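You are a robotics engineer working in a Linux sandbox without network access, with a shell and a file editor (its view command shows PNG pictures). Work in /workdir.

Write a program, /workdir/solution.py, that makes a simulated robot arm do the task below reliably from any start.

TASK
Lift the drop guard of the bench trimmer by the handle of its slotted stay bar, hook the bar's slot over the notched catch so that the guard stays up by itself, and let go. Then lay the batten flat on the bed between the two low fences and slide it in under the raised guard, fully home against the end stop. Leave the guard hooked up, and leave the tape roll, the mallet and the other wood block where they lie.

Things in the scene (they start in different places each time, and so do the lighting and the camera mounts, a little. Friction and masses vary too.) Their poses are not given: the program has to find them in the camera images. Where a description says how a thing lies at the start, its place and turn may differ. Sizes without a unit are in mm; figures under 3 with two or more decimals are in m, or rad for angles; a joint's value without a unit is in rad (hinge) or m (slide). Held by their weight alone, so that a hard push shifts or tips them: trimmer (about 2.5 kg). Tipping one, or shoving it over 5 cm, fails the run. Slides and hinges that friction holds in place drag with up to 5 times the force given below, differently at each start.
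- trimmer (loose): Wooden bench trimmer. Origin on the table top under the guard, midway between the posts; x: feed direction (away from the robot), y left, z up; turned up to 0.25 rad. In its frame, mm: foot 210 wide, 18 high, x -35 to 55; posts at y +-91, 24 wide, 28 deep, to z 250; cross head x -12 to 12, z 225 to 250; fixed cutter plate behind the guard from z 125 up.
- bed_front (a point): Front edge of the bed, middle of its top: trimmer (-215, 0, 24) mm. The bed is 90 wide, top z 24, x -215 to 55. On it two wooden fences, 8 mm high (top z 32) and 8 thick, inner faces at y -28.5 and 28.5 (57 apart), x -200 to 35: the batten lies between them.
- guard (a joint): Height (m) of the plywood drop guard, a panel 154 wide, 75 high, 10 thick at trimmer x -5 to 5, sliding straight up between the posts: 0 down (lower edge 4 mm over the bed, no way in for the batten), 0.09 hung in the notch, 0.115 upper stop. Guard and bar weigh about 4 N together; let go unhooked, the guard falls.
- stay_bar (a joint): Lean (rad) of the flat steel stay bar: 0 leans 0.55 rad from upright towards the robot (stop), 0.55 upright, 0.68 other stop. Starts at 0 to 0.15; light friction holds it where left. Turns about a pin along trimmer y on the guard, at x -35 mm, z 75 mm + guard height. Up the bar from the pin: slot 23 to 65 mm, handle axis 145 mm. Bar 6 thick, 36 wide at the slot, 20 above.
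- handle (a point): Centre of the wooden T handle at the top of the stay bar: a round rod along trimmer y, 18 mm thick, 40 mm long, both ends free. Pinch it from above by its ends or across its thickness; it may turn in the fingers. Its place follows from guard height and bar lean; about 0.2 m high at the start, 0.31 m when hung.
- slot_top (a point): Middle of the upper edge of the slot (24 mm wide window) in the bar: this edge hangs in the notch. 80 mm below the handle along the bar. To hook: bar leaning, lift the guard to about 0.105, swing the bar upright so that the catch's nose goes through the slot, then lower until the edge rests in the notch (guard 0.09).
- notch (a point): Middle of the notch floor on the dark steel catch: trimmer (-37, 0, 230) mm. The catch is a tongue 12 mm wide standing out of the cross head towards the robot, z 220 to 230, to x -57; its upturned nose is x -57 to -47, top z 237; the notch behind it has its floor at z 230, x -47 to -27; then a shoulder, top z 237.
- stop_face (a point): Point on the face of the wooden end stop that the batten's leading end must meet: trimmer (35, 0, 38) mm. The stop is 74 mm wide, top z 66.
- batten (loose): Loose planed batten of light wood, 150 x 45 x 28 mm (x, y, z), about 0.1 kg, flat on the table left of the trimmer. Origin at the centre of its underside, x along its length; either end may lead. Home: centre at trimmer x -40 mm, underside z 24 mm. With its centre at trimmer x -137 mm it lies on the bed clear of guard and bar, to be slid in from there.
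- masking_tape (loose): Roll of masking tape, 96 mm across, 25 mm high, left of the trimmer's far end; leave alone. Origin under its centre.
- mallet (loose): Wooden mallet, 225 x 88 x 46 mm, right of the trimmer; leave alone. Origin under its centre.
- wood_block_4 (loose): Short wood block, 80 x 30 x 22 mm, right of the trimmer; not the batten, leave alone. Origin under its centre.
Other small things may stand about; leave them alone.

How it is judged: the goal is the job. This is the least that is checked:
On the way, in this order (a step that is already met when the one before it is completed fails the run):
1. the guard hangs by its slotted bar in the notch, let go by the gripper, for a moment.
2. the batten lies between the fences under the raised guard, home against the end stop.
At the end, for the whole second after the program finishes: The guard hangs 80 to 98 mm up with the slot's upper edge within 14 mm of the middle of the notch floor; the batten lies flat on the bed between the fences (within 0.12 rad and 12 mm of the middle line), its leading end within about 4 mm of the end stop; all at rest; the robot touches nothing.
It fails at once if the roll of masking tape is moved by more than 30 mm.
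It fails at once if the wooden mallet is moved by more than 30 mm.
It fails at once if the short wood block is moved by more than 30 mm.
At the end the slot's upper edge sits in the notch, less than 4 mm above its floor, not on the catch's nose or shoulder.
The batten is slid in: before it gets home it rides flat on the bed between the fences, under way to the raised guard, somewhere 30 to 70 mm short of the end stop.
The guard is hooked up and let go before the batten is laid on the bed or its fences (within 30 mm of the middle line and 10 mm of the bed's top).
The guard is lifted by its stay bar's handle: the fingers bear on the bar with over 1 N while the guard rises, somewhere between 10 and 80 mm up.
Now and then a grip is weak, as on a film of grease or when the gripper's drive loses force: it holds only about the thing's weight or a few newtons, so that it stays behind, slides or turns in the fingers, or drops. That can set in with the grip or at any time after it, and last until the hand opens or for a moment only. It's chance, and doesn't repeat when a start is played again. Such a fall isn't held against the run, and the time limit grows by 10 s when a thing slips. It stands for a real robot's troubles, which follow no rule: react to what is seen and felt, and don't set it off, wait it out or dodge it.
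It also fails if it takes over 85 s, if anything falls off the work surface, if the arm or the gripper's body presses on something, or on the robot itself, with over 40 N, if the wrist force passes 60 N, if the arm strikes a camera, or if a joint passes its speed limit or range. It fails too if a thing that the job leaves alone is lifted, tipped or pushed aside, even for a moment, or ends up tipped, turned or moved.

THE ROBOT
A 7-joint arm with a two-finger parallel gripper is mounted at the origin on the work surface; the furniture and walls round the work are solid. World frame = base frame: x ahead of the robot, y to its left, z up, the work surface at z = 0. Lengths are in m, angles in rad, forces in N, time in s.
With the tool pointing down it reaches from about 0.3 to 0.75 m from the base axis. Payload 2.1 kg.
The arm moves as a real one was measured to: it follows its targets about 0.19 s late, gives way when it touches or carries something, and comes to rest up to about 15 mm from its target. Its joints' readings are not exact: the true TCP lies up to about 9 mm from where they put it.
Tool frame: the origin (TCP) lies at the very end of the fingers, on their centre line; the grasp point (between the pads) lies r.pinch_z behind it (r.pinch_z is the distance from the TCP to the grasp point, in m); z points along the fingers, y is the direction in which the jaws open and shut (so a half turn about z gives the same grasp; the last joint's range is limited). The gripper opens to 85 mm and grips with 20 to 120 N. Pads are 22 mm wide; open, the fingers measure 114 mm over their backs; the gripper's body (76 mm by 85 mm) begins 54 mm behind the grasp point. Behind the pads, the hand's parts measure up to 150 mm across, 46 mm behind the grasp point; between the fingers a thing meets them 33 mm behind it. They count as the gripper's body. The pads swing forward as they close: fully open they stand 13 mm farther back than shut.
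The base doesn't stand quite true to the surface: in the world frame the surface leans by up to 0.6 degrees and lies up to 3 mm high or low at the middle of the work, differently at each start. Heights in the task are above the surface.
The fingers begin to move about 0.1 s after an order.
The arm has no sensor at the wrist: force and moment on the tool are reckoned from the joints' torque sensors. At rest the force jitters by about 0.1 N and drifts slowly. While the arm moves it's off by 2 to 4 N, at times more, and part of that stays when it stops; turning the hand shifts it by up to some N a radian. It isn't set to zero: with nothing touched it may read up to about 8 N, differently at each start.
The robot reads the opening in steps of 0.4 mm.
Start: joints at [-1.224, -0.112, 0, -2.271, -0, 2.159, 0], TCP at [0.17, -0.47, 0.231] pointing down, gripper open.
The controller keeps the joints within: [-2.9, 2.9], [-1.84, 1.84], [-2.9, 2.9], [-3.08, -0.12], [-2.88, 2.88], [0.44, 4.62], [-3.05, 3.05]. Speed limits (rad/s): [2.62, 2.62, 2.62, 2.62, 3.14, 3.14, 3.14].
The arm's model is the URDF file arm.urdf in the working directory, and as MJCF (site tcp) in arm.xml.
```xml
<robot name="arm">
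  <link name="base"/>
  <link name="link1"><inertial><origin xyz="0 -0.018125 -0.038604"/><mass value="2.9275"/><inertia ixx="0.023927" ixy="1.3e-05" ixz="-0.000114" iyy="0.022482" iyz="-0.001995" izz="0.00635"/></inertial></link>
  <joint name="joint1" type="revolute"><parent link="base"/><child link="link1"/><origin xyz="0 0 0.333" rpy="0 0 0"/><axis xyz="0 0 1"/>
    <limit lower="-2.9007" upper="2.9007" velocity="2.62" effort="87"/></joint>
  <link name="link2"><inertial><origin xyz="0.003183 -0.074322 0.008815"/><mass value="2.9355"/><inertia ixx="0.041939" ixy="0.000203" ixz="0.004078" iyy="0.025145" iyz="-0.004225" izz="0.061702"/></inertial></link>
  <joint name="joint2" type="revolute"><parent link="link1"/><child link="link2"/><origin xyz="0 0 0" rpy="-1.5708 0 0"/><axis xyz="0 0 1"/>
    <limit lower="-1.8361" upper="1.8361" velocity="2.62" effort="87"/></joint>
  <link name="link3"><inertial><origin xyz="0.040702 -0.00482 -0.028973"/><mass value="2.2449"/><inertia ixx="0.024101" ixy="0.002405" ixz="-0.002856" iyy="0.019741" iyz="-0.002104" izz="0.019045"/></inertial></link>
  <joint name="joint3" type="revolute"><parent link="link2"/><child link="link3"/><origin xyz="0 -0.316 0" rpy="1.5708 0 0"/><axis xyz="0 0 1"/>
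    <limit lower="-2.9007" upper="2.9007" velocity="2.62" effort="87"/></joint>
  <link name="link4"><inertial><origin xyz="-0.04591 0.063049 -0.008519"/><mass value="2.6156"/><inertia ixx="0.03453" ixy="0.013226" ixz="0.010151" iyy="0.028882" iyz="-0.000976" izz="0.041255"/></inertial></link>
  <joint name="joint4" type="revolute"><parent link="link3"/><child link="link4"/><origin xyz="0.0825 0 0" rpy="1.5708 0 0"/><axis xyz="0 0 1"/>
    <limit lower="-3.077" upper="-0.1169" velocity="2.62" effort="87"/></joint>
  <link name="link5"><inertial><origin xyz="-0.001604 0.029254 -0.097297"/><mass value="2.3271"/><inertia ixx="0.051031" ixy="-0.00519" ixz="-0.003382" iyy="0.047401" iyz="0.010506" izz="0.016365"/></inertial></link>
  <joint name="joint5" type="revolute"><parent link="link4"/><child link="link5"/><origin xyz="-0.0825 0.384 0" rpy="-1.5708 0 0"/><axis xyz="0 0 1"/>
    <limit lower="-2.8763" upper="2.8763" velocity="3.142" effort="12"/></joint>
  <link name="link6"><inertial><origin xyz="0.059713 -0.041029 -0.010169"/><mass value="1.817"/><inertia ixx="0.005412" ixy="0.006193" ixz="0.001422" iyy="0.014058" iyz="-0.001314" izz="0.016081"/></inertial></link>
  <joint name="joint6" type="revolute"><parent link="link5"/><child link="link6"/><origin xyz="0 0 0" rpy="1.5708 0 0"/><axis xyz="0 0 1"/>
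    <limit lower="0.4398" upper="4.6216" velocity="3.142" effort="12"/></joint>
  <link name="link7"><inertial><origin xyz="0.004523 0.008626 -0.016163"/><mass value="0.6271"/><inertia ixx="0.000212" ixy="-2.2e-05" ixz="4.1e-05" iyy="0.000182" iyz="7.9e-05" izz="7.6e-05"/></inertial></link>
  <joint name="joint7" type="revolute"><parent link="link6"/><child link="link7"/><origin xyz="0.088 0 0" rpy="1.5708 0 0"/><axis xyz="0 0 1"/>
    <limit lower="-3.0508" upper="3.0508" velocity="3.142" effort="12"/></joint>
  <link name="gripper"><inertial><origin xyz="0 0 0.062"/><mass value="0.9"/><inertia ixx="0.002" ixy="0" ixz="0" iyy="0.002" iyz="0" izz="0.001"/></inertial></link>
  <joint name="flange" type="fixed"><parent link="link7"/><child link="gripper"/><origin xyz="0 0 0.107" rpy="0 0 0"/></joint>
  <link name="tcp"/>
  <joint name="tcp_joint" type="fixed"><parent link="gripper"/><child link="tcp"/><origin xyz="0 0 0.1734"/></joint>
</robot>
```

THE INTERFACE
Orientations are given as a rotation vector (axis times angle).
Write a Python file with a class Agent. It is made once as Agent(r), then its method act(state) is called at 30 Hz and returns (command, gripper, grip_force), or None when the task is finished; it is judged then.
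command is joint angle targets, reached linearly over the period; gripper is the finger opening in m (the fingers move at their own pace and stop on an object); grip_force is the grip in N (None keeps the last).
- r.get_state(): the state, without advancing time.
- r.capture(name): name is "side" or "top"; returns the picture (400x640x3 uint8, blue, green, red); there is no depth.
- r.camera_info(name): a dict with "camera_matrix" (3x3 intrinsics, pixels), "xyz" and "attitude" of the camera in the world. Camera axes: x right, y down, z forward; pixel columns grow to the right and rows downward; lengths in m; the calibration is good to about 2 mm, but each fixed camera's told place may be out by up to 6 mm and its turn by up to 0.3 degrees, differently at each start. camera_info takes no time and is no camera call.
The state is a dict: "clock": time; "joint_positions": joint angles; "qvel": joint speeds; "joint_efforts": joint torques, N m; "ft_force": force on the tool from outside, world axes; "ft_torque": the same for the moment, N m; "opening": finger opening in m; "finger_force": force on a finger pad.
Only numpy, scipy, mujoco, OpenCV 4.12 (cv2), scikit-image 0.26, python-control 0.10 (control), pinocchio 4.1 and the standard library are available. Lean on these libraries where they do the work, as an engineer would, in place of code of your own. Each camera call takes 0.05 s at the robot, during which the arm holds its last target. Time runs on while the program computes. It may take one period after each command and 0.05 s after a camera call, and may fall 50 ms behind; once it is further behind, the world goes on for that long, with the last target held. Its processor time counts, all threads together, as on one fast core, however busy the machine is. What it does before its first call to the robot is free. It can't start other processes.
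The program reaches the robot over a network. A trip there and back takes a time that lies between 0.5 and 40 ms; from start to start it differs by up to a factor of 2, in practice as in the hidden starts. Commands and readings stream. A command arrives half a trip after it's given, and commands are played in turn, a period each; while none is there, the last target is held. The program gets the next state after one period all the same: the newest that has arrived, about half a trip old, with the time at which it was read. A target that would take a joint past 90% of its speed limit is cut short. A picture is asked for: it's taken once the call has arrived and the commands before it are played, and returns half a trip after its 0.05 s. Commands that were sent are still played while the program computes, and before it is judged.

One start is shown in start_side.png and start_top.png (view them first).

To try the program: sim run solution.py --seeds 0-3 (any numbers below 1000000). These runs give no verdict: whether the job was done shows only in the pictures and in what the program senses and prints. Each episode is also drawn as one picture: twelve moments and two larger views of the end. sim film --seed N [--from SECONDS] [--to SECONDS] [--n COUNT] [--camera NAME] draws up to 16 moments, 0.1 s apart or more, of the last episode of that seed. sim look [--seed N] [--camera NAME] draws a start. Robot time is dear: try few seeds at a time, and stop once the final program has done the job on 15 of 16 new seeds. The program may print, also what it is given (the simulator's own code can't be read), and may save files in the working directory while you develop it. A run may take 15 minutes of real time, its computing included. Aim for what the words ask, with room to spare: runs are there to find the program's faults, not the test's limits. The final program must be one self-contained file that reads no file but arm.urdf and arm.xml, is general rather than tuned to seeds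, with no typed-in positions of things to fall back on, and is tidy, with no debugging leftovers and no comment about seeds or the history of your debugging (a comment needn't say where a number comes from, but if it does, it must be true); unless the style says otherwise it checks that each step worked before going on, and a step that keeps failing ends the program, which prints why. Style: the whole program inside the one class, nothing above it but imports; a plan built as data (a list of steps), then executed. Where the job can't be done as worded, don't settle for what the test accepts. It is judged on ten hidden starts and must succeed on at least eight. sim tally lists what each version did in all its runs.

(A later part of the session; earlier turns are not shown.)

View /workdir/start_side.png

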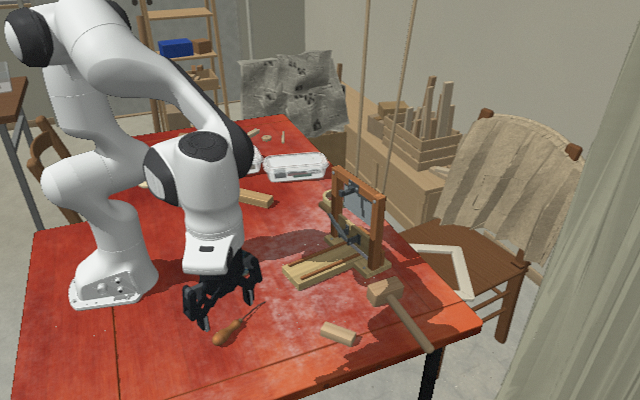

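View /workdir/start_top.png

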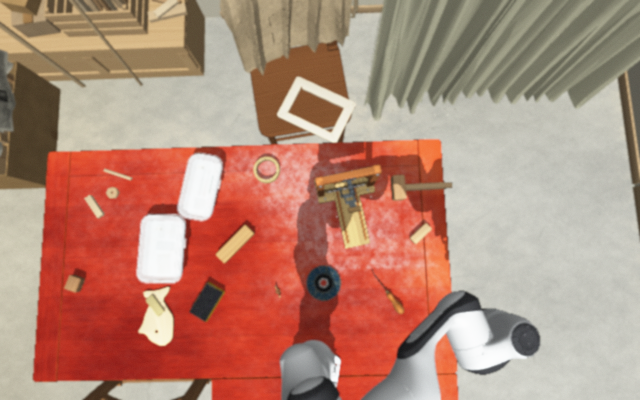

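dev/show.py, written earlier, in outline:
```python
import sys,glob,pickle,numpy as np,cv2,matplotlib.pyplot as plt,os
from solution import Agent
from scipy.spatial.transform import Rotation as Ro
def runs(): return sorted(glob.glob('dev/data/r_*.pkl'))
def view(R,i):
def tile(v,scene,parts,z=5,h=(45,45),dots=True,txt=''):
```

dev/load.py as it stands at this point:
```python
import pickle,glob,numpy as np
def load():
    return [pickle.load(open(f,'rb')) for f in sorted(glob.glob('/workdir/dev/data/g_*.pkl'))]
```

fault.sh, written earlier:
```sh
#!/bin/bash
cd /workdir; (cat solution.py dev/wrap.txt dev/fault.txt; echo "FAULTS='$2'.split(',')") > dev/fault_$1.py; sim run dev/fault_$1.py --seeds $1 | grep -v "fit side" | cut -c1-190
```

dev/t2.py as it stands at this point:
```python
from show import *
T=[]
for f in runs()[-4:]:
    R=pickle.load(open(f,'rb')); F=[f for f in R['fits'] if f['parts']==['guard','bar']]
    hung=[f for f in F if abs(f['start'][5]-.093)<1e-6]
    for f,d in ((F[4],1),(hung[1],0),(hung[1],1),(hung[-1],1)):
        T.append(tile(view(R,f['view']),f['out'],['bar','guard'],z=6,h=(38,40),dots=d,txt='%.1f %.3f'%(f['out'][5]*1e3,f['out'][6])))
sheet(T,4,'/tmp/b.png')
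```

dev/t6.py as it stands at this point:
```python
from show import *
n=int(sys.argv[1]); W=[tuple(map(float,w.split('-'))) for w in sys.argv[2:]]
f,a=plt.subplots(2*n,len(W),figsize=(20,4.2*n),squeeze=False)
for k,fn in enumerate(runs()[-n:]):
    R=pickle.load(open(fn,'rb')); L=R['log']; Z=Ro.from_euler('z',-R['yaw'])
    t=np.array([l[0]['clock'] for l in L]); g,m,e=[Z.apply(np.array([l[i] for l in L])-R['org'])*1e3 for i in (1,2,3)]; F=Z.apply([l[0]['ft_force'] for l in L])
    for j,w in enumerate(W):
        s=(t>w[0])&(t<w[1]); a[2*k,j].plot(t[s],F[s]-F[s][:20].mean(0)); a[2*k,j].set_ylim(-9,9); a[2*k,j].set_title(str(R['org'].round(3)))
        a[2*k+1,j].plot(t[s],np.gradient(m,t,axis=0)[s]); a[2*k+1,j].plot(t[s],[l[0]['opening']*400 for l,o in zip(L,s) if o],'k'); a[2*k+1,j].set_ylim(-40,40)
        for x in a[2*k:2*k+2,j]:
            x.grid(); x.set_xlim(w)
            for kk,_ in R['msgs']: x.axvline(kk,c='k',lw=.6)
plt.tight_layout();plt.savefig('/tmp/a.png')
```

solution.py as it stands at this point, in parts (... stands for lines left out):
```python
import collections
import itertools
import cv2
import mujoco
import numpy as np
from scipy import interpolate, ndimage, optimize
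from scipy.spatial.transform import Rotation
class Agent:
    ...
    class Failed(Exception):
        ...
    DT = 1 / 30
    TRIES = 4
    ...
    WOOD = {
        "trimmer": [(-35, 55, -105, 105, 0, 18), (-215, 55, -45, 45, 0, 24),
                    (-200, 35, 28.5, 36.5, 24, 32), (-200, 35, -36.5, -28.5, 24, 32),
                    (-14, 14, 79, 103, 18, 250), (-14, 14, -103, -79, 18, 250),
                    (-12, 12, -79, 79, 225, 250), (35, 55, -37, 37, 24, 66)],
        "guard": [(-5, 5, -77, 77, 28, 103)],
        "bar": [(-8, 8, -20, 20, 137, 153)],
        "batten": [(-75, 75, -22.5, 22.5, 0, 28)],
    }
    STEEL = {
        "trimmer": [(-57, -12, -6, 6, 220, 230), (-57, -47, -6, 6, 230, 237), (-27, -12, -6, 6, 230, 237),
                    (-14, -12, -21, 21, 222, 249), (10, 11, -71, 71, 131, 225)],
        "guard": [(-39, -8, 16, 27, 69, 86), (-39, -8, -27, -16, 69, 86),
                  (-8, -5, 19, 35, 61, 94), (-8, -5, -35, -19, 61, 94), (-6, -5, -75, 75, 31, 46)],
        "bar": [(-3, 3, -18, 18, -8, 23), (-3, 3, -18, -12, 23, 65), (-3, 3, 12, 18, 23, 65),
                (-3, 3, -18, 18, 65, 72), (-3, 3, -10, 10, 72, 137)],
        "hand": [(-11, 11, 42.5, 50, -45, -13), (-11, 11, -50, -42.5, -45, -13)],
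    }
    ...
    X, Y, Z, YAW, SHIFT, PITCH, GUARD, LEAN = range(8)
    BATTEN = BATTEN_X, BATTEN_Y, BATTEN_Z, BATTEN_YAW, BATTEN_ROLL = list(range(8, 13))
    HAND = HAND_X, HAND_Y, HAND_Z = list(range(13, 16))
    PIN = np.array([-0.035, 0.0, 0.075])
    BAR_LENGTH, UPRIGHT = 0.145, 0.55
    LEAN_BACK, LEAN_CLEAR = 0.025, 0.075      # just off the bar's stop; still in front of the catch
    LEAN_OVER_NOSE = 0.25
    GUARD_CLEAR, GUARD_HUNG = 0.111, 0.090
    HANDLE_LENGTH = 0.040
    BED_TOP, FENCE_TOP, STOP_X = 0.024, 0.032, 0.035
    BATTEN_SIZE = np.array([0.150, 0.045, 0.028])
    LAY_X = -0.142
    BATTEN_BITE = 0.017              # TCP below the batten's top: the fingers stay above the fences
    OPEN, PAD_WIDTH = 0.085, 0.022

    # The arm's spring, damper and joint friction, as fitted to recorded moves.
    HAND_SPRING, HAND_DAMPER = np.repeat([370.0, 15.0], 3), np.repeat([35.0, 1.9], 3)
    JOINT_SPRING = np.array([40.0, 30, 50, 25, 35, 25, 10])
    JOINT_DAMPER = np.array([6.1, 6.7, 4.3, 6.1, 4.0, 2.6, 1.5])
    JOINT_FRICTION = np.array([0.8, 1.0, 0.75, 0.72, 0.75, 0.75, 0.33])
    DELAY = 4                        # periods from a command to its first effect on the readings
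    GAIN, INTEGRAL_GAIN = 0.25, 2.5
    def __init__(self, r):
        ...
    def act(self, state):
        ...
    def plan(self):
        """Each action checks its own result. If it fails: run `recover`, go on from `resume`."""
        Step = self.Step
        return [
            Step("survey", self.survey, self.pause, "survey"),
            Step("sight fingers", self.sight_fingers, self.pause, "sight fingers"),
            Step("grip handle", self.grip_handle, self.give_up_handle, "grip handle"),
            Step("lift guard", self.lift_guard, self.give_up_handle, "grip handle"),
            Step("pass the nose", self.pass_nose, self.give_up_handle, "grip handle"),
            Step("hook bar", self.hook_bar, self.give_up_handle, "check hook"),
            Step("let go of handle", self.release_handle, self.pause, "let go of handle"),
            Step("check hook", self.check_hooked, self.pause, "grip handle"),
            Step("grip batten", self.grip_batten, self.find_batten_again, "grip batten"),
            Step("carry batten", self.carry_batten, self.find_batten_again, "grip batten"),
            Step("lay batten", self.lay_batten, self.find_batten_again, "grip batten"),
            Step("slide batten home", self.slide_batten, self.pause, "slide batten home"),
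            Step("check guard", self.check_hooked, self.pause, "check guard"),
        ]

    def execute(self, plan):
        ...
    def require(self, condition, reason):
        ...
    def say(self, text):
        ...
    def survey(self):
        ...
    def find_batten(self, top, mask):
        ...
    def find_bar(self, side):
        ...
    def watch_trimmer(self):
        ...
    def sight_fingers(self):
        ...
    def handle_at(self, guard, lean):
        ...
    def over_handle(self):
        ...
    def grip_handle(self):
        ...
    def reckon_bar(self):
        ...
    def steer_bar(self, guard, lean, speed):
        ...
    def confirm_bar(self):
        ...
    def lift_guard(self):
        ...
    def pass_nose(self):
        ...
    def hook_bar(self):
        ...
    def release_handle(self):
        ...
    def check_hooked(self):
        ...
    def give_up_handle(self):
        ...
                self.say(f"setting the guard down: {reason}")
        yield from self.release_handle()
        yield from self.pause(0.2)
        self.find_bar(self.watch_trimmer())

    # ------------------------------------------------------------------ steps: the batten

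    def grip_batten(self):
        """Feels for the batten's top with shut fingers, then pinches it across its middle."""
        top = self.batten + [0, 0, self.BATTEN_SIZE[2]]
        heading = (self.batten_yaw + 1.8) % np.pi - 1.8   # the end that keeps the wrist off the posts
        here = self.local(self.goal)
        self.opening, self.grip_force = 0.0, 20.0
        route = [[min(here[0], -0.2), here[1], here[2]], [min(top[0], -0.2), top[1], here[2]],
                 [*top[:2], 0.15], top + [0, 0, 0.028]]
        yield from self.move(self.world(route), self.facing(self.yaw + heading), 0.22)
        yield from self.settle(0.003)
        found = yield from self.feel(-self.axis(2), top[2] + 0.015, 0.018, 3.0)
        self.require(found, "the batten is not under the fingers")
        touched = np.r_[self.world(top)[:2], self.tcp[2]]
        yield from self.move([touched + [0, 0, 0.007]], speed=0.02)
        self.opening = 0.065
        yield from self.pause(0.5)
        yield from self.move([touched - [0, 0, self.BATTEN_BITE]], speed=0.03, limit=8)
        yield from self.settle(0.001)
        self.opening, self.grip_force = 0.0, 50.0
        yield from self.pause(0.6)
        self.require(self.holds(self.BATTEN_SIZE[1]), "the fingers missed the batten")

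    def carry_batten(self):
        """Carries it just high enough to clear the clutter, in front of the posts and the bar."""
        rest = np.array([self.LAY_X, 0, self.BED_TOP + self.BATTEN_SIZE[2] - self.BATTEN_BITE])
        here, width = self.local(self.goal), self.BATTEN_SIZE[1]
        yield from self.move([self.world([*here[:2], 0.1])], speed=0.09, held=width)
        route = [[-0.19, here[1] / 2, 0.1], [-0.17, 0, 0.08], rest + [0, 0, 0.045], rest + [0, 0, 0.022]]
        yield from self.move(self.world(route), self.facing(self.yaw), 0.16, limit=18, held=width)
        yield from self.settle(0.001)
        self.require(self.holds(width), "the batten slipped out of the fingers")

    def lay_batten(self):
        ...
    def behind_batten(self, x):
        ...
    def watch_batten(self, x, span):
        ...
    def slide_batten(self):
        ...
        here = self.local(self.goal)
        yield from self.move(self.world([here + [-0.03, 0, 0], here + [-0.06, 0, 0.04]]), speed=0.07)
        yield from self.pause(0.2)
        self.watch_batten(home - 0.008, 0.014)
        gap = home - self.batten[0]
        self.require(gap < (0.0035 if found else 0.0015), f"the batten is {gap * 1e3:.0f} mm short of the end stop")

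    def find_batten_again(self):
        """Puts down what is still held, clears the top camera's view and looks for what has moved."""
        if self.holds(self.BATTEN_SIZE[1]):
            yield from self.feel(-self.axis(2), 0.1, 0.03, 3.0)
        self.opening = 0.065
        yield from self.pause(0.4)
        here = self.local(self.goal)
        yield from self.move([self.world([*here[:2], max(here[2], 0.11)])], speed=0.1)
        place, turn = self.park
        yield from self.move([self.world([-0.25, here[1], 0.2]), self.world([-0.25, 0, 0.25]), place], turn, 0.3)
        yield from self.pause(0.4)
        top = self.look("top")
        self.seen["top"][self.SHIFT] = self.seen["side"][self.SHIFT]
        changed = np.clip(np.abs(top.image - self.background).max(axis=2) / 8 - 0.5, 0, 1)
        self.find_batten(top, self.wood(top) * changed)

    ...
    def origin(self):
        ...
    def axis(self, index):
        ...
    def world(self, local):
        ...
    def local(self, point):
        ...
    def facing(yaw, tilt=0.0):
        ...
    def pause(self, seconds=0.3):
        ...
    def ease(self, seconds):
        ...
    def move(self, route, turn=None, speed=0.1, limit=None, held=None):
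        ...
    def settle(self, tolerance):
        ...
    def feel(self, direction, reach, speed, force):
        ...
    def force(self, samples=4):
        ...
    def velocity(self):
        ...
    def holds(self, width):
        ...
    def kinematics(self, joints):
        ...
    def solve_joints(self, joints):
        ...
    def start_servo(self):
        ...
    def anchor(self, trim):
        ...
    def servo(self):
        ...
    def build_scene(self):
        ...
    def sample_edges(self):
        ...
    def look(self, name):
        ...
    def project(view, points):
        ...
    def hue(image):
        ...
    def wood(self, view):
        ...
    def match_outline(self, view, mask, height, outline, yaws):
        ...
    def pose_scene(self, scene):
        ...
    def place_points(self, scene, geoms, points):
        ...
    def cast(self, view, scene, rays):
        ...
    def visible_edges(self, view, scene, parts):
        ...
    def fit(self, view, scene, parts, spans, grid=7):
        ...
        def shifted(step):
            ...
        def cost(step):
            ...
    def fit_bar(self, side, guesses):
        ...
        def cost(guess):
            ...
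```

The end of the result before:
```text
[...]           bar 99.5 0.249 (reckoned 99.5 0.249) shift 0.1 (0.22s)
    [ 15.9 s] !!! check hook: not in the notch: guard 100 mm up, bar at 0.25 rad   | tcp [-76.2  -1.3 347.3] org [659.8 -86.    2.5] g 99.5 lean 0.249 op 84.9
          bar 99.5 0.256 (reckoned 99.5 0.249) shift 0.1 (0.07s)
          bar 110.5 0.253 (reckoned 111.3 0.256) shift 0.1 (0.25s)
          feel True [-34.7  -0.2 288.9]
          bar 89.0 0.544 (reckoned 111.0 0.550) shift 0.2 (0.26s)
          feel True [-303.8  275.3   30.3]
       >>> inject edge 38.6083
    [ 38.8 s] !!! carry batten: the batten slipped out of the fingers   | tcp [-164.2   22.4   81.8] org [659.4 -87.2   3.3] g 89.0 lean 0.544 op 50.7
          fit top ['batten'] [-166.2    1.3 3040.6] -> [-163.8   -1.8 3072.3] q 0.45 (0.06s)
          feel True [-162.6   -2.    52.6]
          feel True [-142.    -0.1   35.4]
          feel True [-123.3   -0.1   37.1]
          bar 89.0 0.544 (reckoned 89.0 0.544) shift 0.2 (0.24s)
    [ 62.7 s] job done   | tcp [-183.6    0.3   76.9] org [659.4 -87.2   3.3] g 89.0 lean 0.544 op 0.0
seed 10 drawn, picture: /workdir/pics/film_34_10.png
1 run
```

```bash
cd /workdir; python - <<'E'
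import sys; sys.path.insert(0,'dev')
from show import *
R=pickle.load(open(runs()[-2],'rb'))
for l in R['log']:
    s=l[0]
    if 56.2<s['clock']<58.1: print('%.2f op %.1f f %.1f z %.1f'%(s['clock'],s['opening']*1e3,s['finger_force'],(l[2][2]-R['org'][2])*1e3),end=' | ')
E
sim film --seed 10 --from 37.8 --to 40.5 --n 8
```

```text
56.23 op 64.8 f 0.0 z 57.6 | 56.27 op 64.8 f 0.0 z 55.9 | 56.30 op 64.8 f 0.0 z 54.1 | 56.33 op 64.8 f 0.0 z 52.3 | 56.37 op 64.8 f 0.0 z 50.6 | 56.40 op 64.8 f 0.0 z 48.9 | 56.43 op 64.8 f 0.0 z 47.4 | 56.47 op 64.8 f 0.0 z 46.0 | 56.50 op 64.8 f 0.0 z 44.7 | 56.53 op 64.8 f 0.0 z 43.7 | 56.57 op 64.8 f 0.0 z 42.9 | 56.60 op 64.8 f 0.0 z 42.3 | 56.63 op 64.8 f 0.0 z 42.0 | 56.67 op 64.8 f 0.0 z 41.8 | 56.70 op 64.8 f 0.0 z 41.7 | 56.73 op 64.8 f 0.0 z 41.8 | 56.77 op 64.8 f 0.0 z 41.8 | 56.80 op 64.8 f 0.0 z 41.8 | 56.83 op 62.5 f 0.0 z 41.8 | 56.87 op 58.2 f 0.0 z 41.8 | 56.90 op 53.1 f 0.3 z 41.8 | 56.93 op 48.3 f 0.5 z 41.9 | 56.97 op 45.2 f 49.8 z 42.4 | 57.00 op 45.2 f 49.6 z 42.8 | 57.03 op 45.2 f 49.7 z 42.6 | 57.07 op 45.2 f 50.1 z 42.5 | 57.10 op 45.2 f 50.2 z 42.5 | 57.13 op 44.0 f 44.9 z 42.8 | 57.17 op 44.0 f 45.4 z 42.7 | 57.20 op 44.4 f 21.2 z 42.5 | 57.23 op 44.8 f 16.5 z 42.5 | 57.27 op 44.8 f 14.9 z 42.5 | 57.30 op 44.8 f 14.7 z 42.5 | 57.33 op 44.8 f 14.6 z 42.5 | 57.37 op 44.8 f 14.6 z 42.5 | 57.40 op 44.8 f 14.5 z 42.5 | 57.43 op 44.8 f 14.5 z 42.5 | 57.47 op 44.8 f 14.5 z 42.5 | 57.50 op 44.8 f 14.5 z 42.5 | 57.53 op 44.8 f 14.4 z 42.7 | 57.57 op 44.8 f 14.4 z 43.1 | 57.60 op 44.8 f 14.3 z 44.0 | 57.63 op 44.8 f 14.1 z 45.4 | 57.67 op 44.8 f 13.8 z 47.3 | 57.70 op 44.8 f 13.3 z 50.0 | 57.73 op 44.8 f 12.7 z 53.2 | 57.77 op 44.8 f 11.8 z 57.1 | 57.80 op 44.8 f 10.5 z 61.6 | 57.83 op 44.8 f 8.2 z 66.4 | 57.87 op 42.8 f 0.0 z 71.6 | 57.90 op 37.7 f 0.0 z 76.9 | 57.93 op 32.6 f 0.0 z 82.1 | 57.97 op 27.1 f 0.0 z 87.2 | 58.00 op 22.0 f 0.0 z 91.8 | 58.03 op 22.8 f 0.0 z 95.8 | 58.07 op 27.5 f 0.0 z 99.0 | picture: /workdir/pics/part_0_10.png
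```

```bash
cd /workdir; python - <<'E'
s=open('solution.py').read()
def rep(a,b,n=1):
    global s
    assert s.count(a)>=1,a
    s=s.replace(a,b)
def between(a,b,new):
    global s
    i=s.index(a); j=s.index(b,i); s=s[:i]+new+s[j:]
between("    def grip_batten(self):","    def carry_batten",'''    def touch_batten(self):
        """Feels for the batten's top with shut fingers, which gives its height to the arm."""
        top = self.batten + [0, 0, self.BATTEN_SIZE[2]]
        heading = (self.batten_yaw + 1.8) % np.pi - 1.8   # the end that keeps the wrist off the posts
        here = self.local(self.goal)
        self.opening, self.grip_force = 0.0, 20.0
        route = [[min(here[0], -0.2), here[1], here[2]], [min(top[0], -0.2), top[1], here[2]],
                 [*top[:2], 0.15], top + [0, 0, 0.03]]
        yield from self.move(self.world(route), self.facing(self.yaw + heading), 0.22)
        yield from self.settle(0.003)
        found = yield from self.feel(-self.axis(2), top[2] + 0.017, 0.018, 3.0)
        self.require(found, "the batten is not under the fingers")
        self.batten_top = np.r_[self.world(top)[:2], self.tcp[2]]
        on_edge = self.local(self.tcp)[2] > np.mean(self.BATTEN_SIZE[1:]) + 0.003
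        beside_bed = abs(top[1]) < 0.09 and top[0] > -0.24
        if self.batten[2] == 0 and (on_edge or beside_bed):
            yield from self.drag_batten()
            raise self.Failed("it lay on edge or against the bed, and was dragged clear")

    def drag_batten(self):
        """Drags a fallen batten sideways by its top, away from the bed. One on edge falls flat."""
        across = self.goal_turn.apply([0, 1, 0])
        y = self.batten[1]
        across *= np.copysign(1, (across @ self.axis(1)) * (np.copysign(0.17, y) - y))
        start, trim = self.goal, self.trim
        self.free_force, self.yielding = self.force() + [0, 0, 4.0], self.axis(2)
        yield from self.pause(0.4)
        yield from self.move([start + 0.055 * across], speed=0.04)
        yield from self.pause(0.2)
        self.yielding = None
        self.anchor(trim)
        yield from self.move([self.goal + [0, 0, 0.03]], speed=0.06)

    def grip_batten(self):
        yield from self.move([self.batten_top + [0, 0, 0.007]], speed=0.02)
        self.opening = 0.065
        yield from self.pause(0.5)
        yield from self.move([self.batten_top - [0, 0, self.BATTEN_BITE]], speed=0.03, limit=8)
        yield from self.settle(0.001)
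        self.opening, self.grip_force = 0.0, 50.0
        yield from self.pause(0.6)
        self.require(self.holds(self.BATTEN_SIZE[1]), "the fingers missed the batten")

''')
rep('''speed=0.09, held=width)
''','''speed=0.09, held=width)
        self.require(self.state["finger_force"] > self.grip_force / 2, "the grip has gone weak")
''')
rep('''            Step("grip batten", self.grip_batten, self.find_batten_again, "grip batten"),''','''            Step("touch batten", self.touch_batten, self.find_batten_again, "touch batten"),
            Step("grip batten", self.grip_batten, self.find_batten_again, "grip batten"),''')
rep('''self.find_batten_again, "grip batten")''','''self.find_batten_again, "touch batten")''')
rep("yield from self.feel(-self.axis(2), 0.1, 0.03, 3.0)","yield from self.feel(-self.axis(2), 0.11, 0.04, 3.0)")
open('solution.py','w').write(s)
w=open('dev/fault.txt').read()
w=w.replace("('edge',.05)","('edge',.05),('side',.135),('rim',.105)")
open('dev/fault.txt','w').write(w)
E
dev/fault.sh 11 side; dev/fault.sh 12 rim
```

View /workdir/pics/part_0_10.png

```text
seed 11: ran (88.75 s, 1.67 s of it while the program computed)
  peaks (forces smoothed over 0.04 s; joint_speed as a share of its limit): {'wrist_N': 9.85, 'joint_speed': 0.36}
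  printed:
          bar -1.5 0.161 (reckoned 0.0 0.000) shift 0.0 (0.24s)
          fit top ['batten'] [-346.4  298.5 2309.2] -> [-345.4  300.5 2347.5] q 0.90 (0.06s)
          bar -1.5 0.157 (reckoned 0.0 0.161) shift 0.0 (0.08s)
          bar 111.0 0.069 (reckoned 112.5 0.061) shift 0.0 (0.15s)
          bar 108.0 0.259 (reckoned 111.0 0.244) shift 0.0 (0.14s)
          feel True [-31.9  -1.2 290.6]
          bar 88.5 0.569 (reckoned 111.0 0.550) shift 0.0 (0.23s)
          feel True [-344.2  301.7   25. ]
       >>> inject side 31.8583
    [ 32.0 s] !!! carry batten: the batten slipped out of the fingers   | tcp [-198.1   98.8   91.4] org [637.3 -38.7   0.5] g 88.5 lean 0.569 op 50.7
          fit top ['batten'] [-192.6   79.7 3089.2] -> [-191.9   81.9 3111.6] q 0.83 (0.06s)
          feel True [-190.4   82.2   26. ]
    [ 43.9 s] !!! touch batten: it lay on edge or against the bed, and was dragged clear   | tcp [-187.3  136.3   39.8] org [637.3 -38.7   0.5] g 88.5 lean 0.569 op 0.0
          fit top ['batten'] [-188.9  134.  3089.2] -> [-190.3  136.4 3110.3] q 0.86 (0.05s)
          feel True [-189.   136.8   26.2]
    [ 57.9 s] !!! carry batten: the grip has gone weak   | tcp [-189.1  137.4   90.2] org [637.3 -38.7   0.5] g 88.5 lean 0.569 op 44.4
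          feel True [-190.5  136.1    6.9]
          fit top ['batten'] [-188.9  134.  3089.2] -> [-188.7  135.  3108.4] q 0.86 (0.04s)
          feel True [-187.8  135.2   26.1]
          feel True [-141.9    0.2   33.8]
          feel True [-124.    -0.2   37.1]
          bar 88.5 0.569 (reckoned 88.5 0.569) shift 0.0 (0.19s)
    [ 87.1 s] job done   | tcp [-184.4    0.    76.9] org [637.3 -38.7   0.5] g 88.5 lean 0.569 op 0.0
seed 11 drawn, picture: /workdir/pics/film_35_11.png
1 run
seed 12: ran (57.28 s, 1.66 s of it while the program computed)
  peaks (forces smoothed over 0.04 s; joint_speed as a share of its limit): {'wrist_N': 6.26, 'joint_speed': 0.39}
  printed:
          bar 0.0 0.120 (reckoned 0.0 0.000) shift 0.0 (0.30s)
          fit top ['batten'] [-199.4  262.6 2504.4] -> [-200.4  265.6 2460.7] q 0.89 (0.10s)
          bar 0.5 0.116 (reckoned 0.0 0.120) shift 0.0 (0.06s)
          bar 112.5 0.078 (reckoned 112.3 0.063) shift -0.2 (0.22s)
          bar 111.5 0.259 (reckoned 111.2 0.240) shift -0.2 (0.22s)
          feel True [-30.9  -0.6 288.9]
          bar 91.5 0.561 (reckoned 111.0 0.550) shift 0.5 (0.22s)
          feel True [-199.2  266.5   29.7]
       >>> inject rim 30.2583
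    [ 30.4 s] !!! carry batten: the batten slipped out of the fingers   | tcp [-169.7   65.8   86. ] org [640.5  13.6   0.3] g 91.5 lean 0.561 op 50.7
          fit top ['batten'] [-156.   119.9 3024.4] -> [-159.   122.8 3030.1] q 0.85 (0.07s)
          feel True [-159.   122.4   30.1]
          feel True [-142.1    0.    37.8]
          feel True [-122.9   -0.2   37.2]
          bar 91.5 0.565 (reckoned 91.5 0.561) shift 0.1 (0.24s)
    [ 55.7 s] job done   | tcp [-183.3   -0.    76.9] org [640.1  13.7   0.3] g 91.5 lean 0.565 op 0.0
seed 12 drawn, picture: /workdir/pics/film_36_12.png
1 run
```

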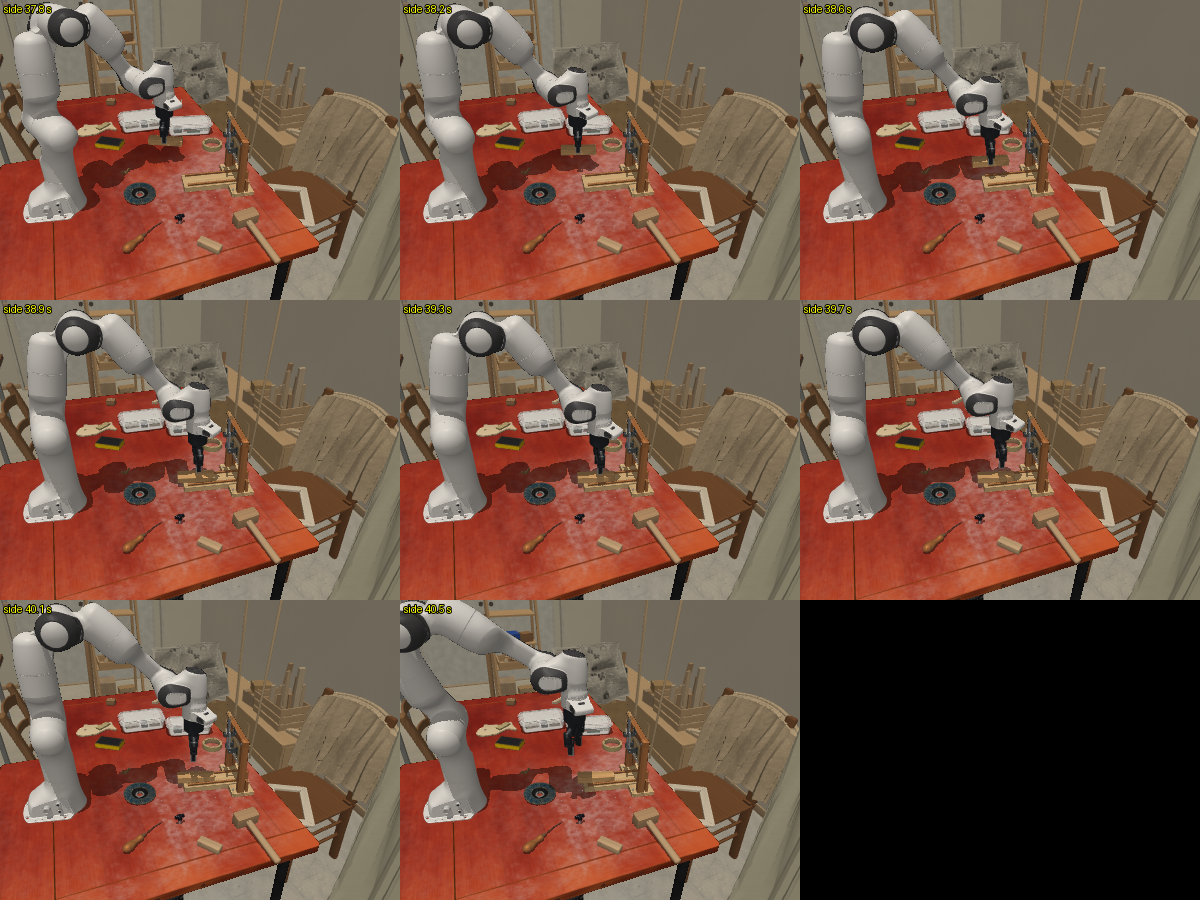

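```bash
cd /workdir; python - <<'E'
s=open('solution.py').read()
def rep(a,b,n=1):
    global s
    assert s.count(a)>=1,a
    s=s.replace(a,b)
def between(a,b,new):
    global s
    i=s.index(a); j=s.index(b,i); s=s[:i]+new+s[j:]
between("    def carry_batten(self):","        route = [[-0.19",'''    def lift_batten(self):
        """Lifts it just high enough to clear the clutter."""
        here = self.local(self.goal)
        yield from self.move([self.world([*here[:2], self.CARRY_Z])], speed=0.09, held=self.BATTEN_SIZE[1])
        self.require(self.state["finger_force"] > self.grip_force / 2, "the grip has gone weak")

    def carry_batten(self):
        """Carries it over the bed, keeping in front of the posts and the bar."""
        rest = np.array([self.LAY_X, 0, self.BED_TOP + self.BATTEN_SIZE[2] - self.BATTEN_BITE])
        here, width = self.local(self.goal), self.BATTEN_SIZE[1]
''')
rep("[[-0.19, here[1] / 2, 0.1],","[[-0.19, here[1] / 2, self.CARRY_Z],")
rep("    LAY_X = -0.142\n","    CARRY_Z, LAY_X = 0.1, -0.142\n")
rep('''            Step("carry batten"''','''            Step("lift batten", self.lift_batten, self.put_batten_back, "touch batten"),
            Step("carry batten"''')
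between("    def find_batten_again(self):","        place, turn = self.park",'''    def release_batten(self):
        """Puts the batten down if it is still held, and raises the open hand above it."""
        if self.holds(self.BATTEN_SIZE[1]):
            yield from self.feel(-self.axis(2), self.CARRY_Z + 0.01, 0.04, 3.0)
        self.opening = 0.065
        yield from self.pause(0.4)
        here = self.local(self.goal)
        yield from self.move([self.world([*here[:2], max(here[2], self.CARRY_Z)])], speed=0.1)

    def put_batten_back(self):
        """A batten that is put back stays where it was; one that has dropped must be looked for."""
        yield from self.release_batten() if self.holds(self.BATTEN_SIZE[1]) else self.find_batten_again()

    def find_batten_again(self):
        """Clears the top camera's view and looks for wood where the first picture had none."""
        yield from self.release_batten()
        here = self.local(self.goal)
''')
rep("place], turn, 0.3)","place], turn, 0.35)")
rep('''        route = [[min(here[0], -0.2), here[1], here[2]], [min(top[0], -0.2), top[1], here[2]],
                 [*top[:2], 0.15], top + [0, 0, 0.03]]
        yield from self.move(self.world(route), self.facing(self.yaw + heading), 0.22)
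''','''        route, speed = [top + [0, 0, 0.03]], 0.06
        if np.linalg.norm((here - top)[:2]) > 0.03:       # round the front of the posts
            route, speed = [[min(here[0], -0.2), here[1], here[2]], [min(top[0], -0.2), top[1], here[2]],
                            [*top[:2], 0.15], *route], 0.25
        yield from self.move(self.world(route), self.facing(self.yaw + heading), speed)
''')
rep('''Step("grip handle", self.grip_handle, self.give_up_handle, "grip handle")''','''Step("grip handle", self.grip_handle, self.give_up_handle, "sight fingers")''')
open('solution.py','w').write(s)
E
cat > dev/t8.py <<'E'
from show import *
sys.path.insert(0,'dev'); from load import load
from scipy import ndimage as ni
D=load()
d=dict(D[0]); d['top']=[cv2.imread('start_top.png')]; d['side']=[cv2.imread('start_side.png')]; D.append(d)
for d in D:
    class R:
        def capture(s,n): return d[n][0]
        def camera_info(s,n): return d[n+'_info']
    A.r=R(); A.state={'opening':.085}; A.tcp=np.array([.17,-.47,.231]); A.tcp_turn=A.facing(-1.22); top=A.look('top'); w=A.wood(top); 
    ol=[(-.075,.075,.0225)]; ys=np.arange(0,np.pi,.13)
    m,(x,y,a)=A.match_outline(top,w,.028,ol,ys); u=A.project(top,np.array([x,y,.028])); w2=cv2.circle(w.copy(),tuple(u.astype(int)),26,0,-1); m2,p2=A.match_outline(top,w2,.028,ol,ys)
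    mt,pt=A.match_outline(top,w,.024,[(-0.215, 0.0, 0.045), (-0.035, 0.03, 0.105)],np.arange(-.3,.31,.05))
    im=top.image; white=ni.binary_opening((im.min(2)>150)&(np.ptp(im,axis=2)<22),iterations=3); dist=ni.distance_transform_edt(~white)*3.55
    cl=[]
    for s in (-1,1):
        for l in (-.02,0,.02):
            u=A.project(top,np.array([x-s*.062*np.sin(a)+l*np.cos(a),y+s*.062*np.cos(a)+l*np.sin(a),.05])).round().astype(int); cl.append(dist[u[1],u[0]])
    print('batten %.2f runner-up %.2f at'%(m,m2),np.round(p2[:2],2),'trimmer %.2f'%mt,'knuckle clearance %.0f'%min(cl))
T=[]
for f in sorted(glob.glob('dev/old/r_*'))[2:]+runs():
    R=pickle.load(open(f,'rb')); F=[f for f in R['fits'] if f['parts']==['hand']][0]; sc=F['out']
    if len(sc)<16: sc=np.insert(sc,4,0)
    A.scene.body('hand').quat=F['quat']; T.append(tile(view(R,F['view']),sc,['hand'],z=6,h=(22,28),txt='%.2f'%F['q']))
sheet(T,7,'/tmp/b.png')
E
python dev/t8.py
```

View /tmp/b.png

```text
batten 0.80 runner-up 0.50 at [0.23 0.6 ] trimmer 0.67 knuckle clearance 151
batten 0.85 runner-up 0.50 at [ 0.5  -0.05] trimmer 0.66 knuckle clearance 72
batten 0.85 runner-up 0.51 at [0.54 0.01] trimmer 0.63 knuckle clearance 65
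batten 0.82 runner-up 0.49 at [0.24 0.6 ] trimmer 0.63 knuckle clearance 73
batten 0.84 runner-up 0.48 at [0.23 0.6 ] trimmer 0.63 knuckle clearance 0
batten 0.85 runner-up 0.49 at [ 0.57 -0.31] trimmer 0.63 knuckle clearance 71
batten 0.86 runner-up 0.49 at [ 0.55 -0.32] trimmer 0.57 knuckle clearance 64
batten 0.86 runner-up 0.50 at [ 0.54 -0.03] trimmer 0.62 knuckle clearance 64
batten 0.84 runner-up 0.49 at [ 0.55 -0.31] trimmer 0.65 knuckle clearance 10
batten 0.81 runner-up 0.50 at [ 0.57 -0.34] trimmer 0.62 knuckle clearance 108
batten 0.83 runner-up 0.50 at [0.24 0.6 ] trimmer 0.63 knuckle clearance 96
batten 0.85 runner-up 0.51 at [0.19 0.53] trimmer 0.65 knuckle clearance 64
batten 0.85 runner-up 0.49 at [ 0.55 -0.33] trimmer 0.64 knuckle clearance 0
batten 0.87 runner-up 0.49 at [0.23 0.6 ] trimmer 0.66 knuckle clearance 64
batten 0.84 runner-up 0.50 at [0.24 0.6 ] trimmer 0.66 knuckle clearance 99
batten 0.86 runner-up 0.50 at [0.23 0.6 ] trimmer 0.60 knuckle clearance 157
batten 0.87 runner-up 0.48 at [0.19 0.53] trimmer 0.64 knuckle clearance 122
batten 0.81 runner-up 0.50 at [0.24 0.6 ] trimmer 0.68 knuckle clearance 84
batten 0.88 runner-up 0.51 at [0.23 0.6 ] trimmer 0.57 knuckle clearance 104
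batten 0.84 runner-up 0.50 at [0.24 0.6 ] trimmer 0.65 knuckle clearance 15
batten 0.85 runner-up 0.51 at [0.15 0.53] trimmer 0.63 knuckle clearance 70
```

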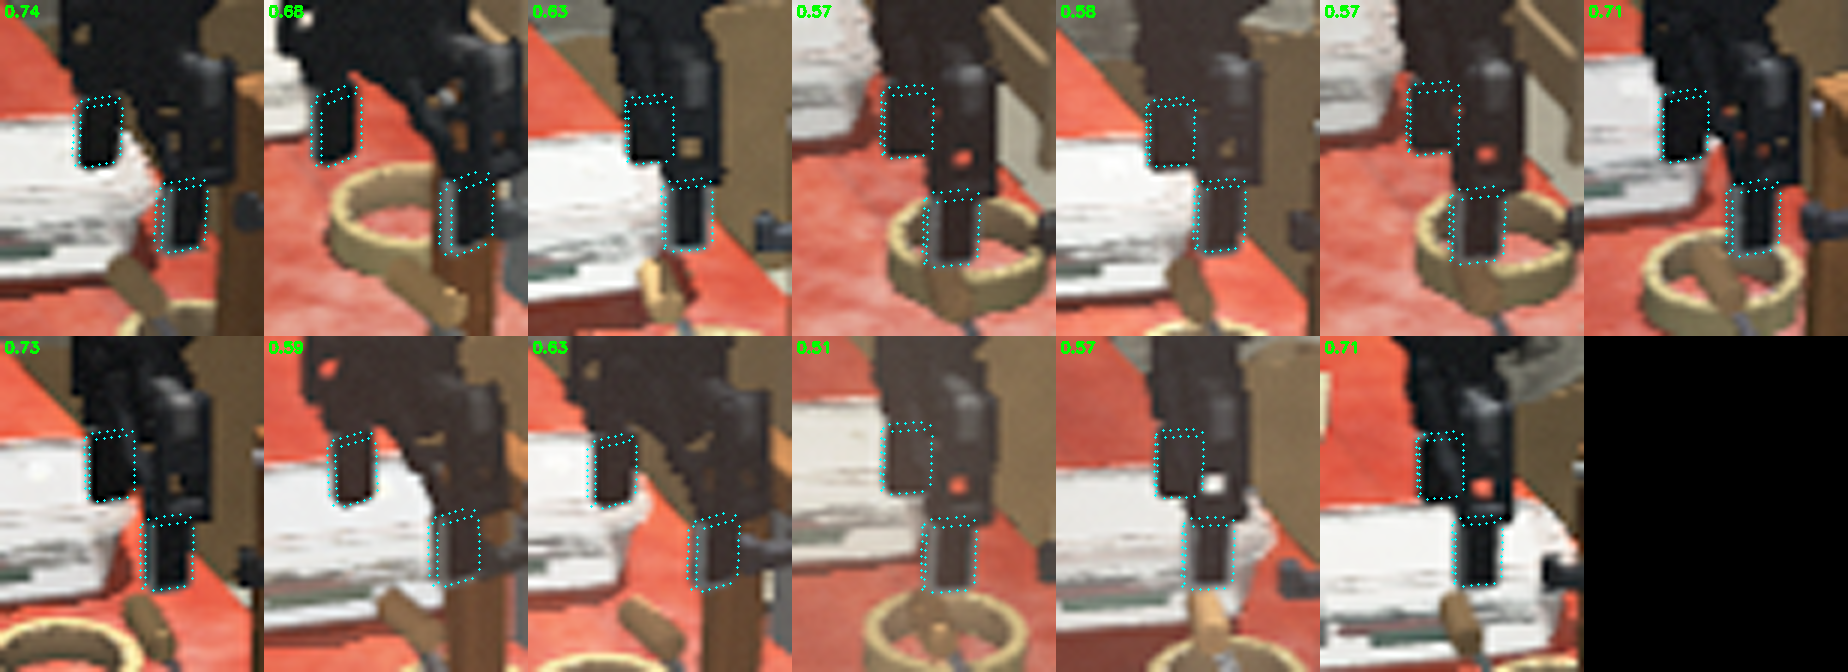

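```bash
cd /workdir; python - <<'E'
import sys; sys.path.insert(0,'dev')
from show import *
f,a=plt.subplots(2,2,figsize=(18,8)); k=0
for fn in sorted(glob.glob('dev/old/r_*'))[-4:]+runs():
    R=pickle.load(open(fn,'rb'))
    if not (abs(R['org'][1]+.1628)<.002 or abs(R['org'][1]-.0137)<.002): continue
    L=R['log']; t=np.array([l[0]['clock'] for l in L]); F=np.array([l[0]['ft_force'] for l in L]); s=(t>22)&(t<30)
    a[0,k].plot(t[s],F[s]-F[s][0]); a[1,k].plot(t[s],np.array([[l[2][2]*1e3,l[0]['opening']*1e3] for l in L])[s]); k+=1
plt.savefig('/tmp/a.png')
sys.path.insert(0,'dev'); from load import load
D=load(); T=[]
for i in (4,12,8,19):
    T.append(cv2.resize(D[i]['top'][0][140:260,150:270],None,fx=4,fy=4,interpolation=cv2.INTER_CUBIC))
for i in (4,12,8,19):
    T.append(cv2.resize(D[i]['side'][0][120:240,220:340],None,fx=4,fy=4,interpolation=cv2.INTER_CUBIC))
sheet(T,4,'/tmp/b.png')
E
sim film --seed 12 --from 25.5 --to 29 --n 4
```

View /tmp/a.png

View /tmp/b.png

```text
picture: /workdir/pics/part_1_12.png
```

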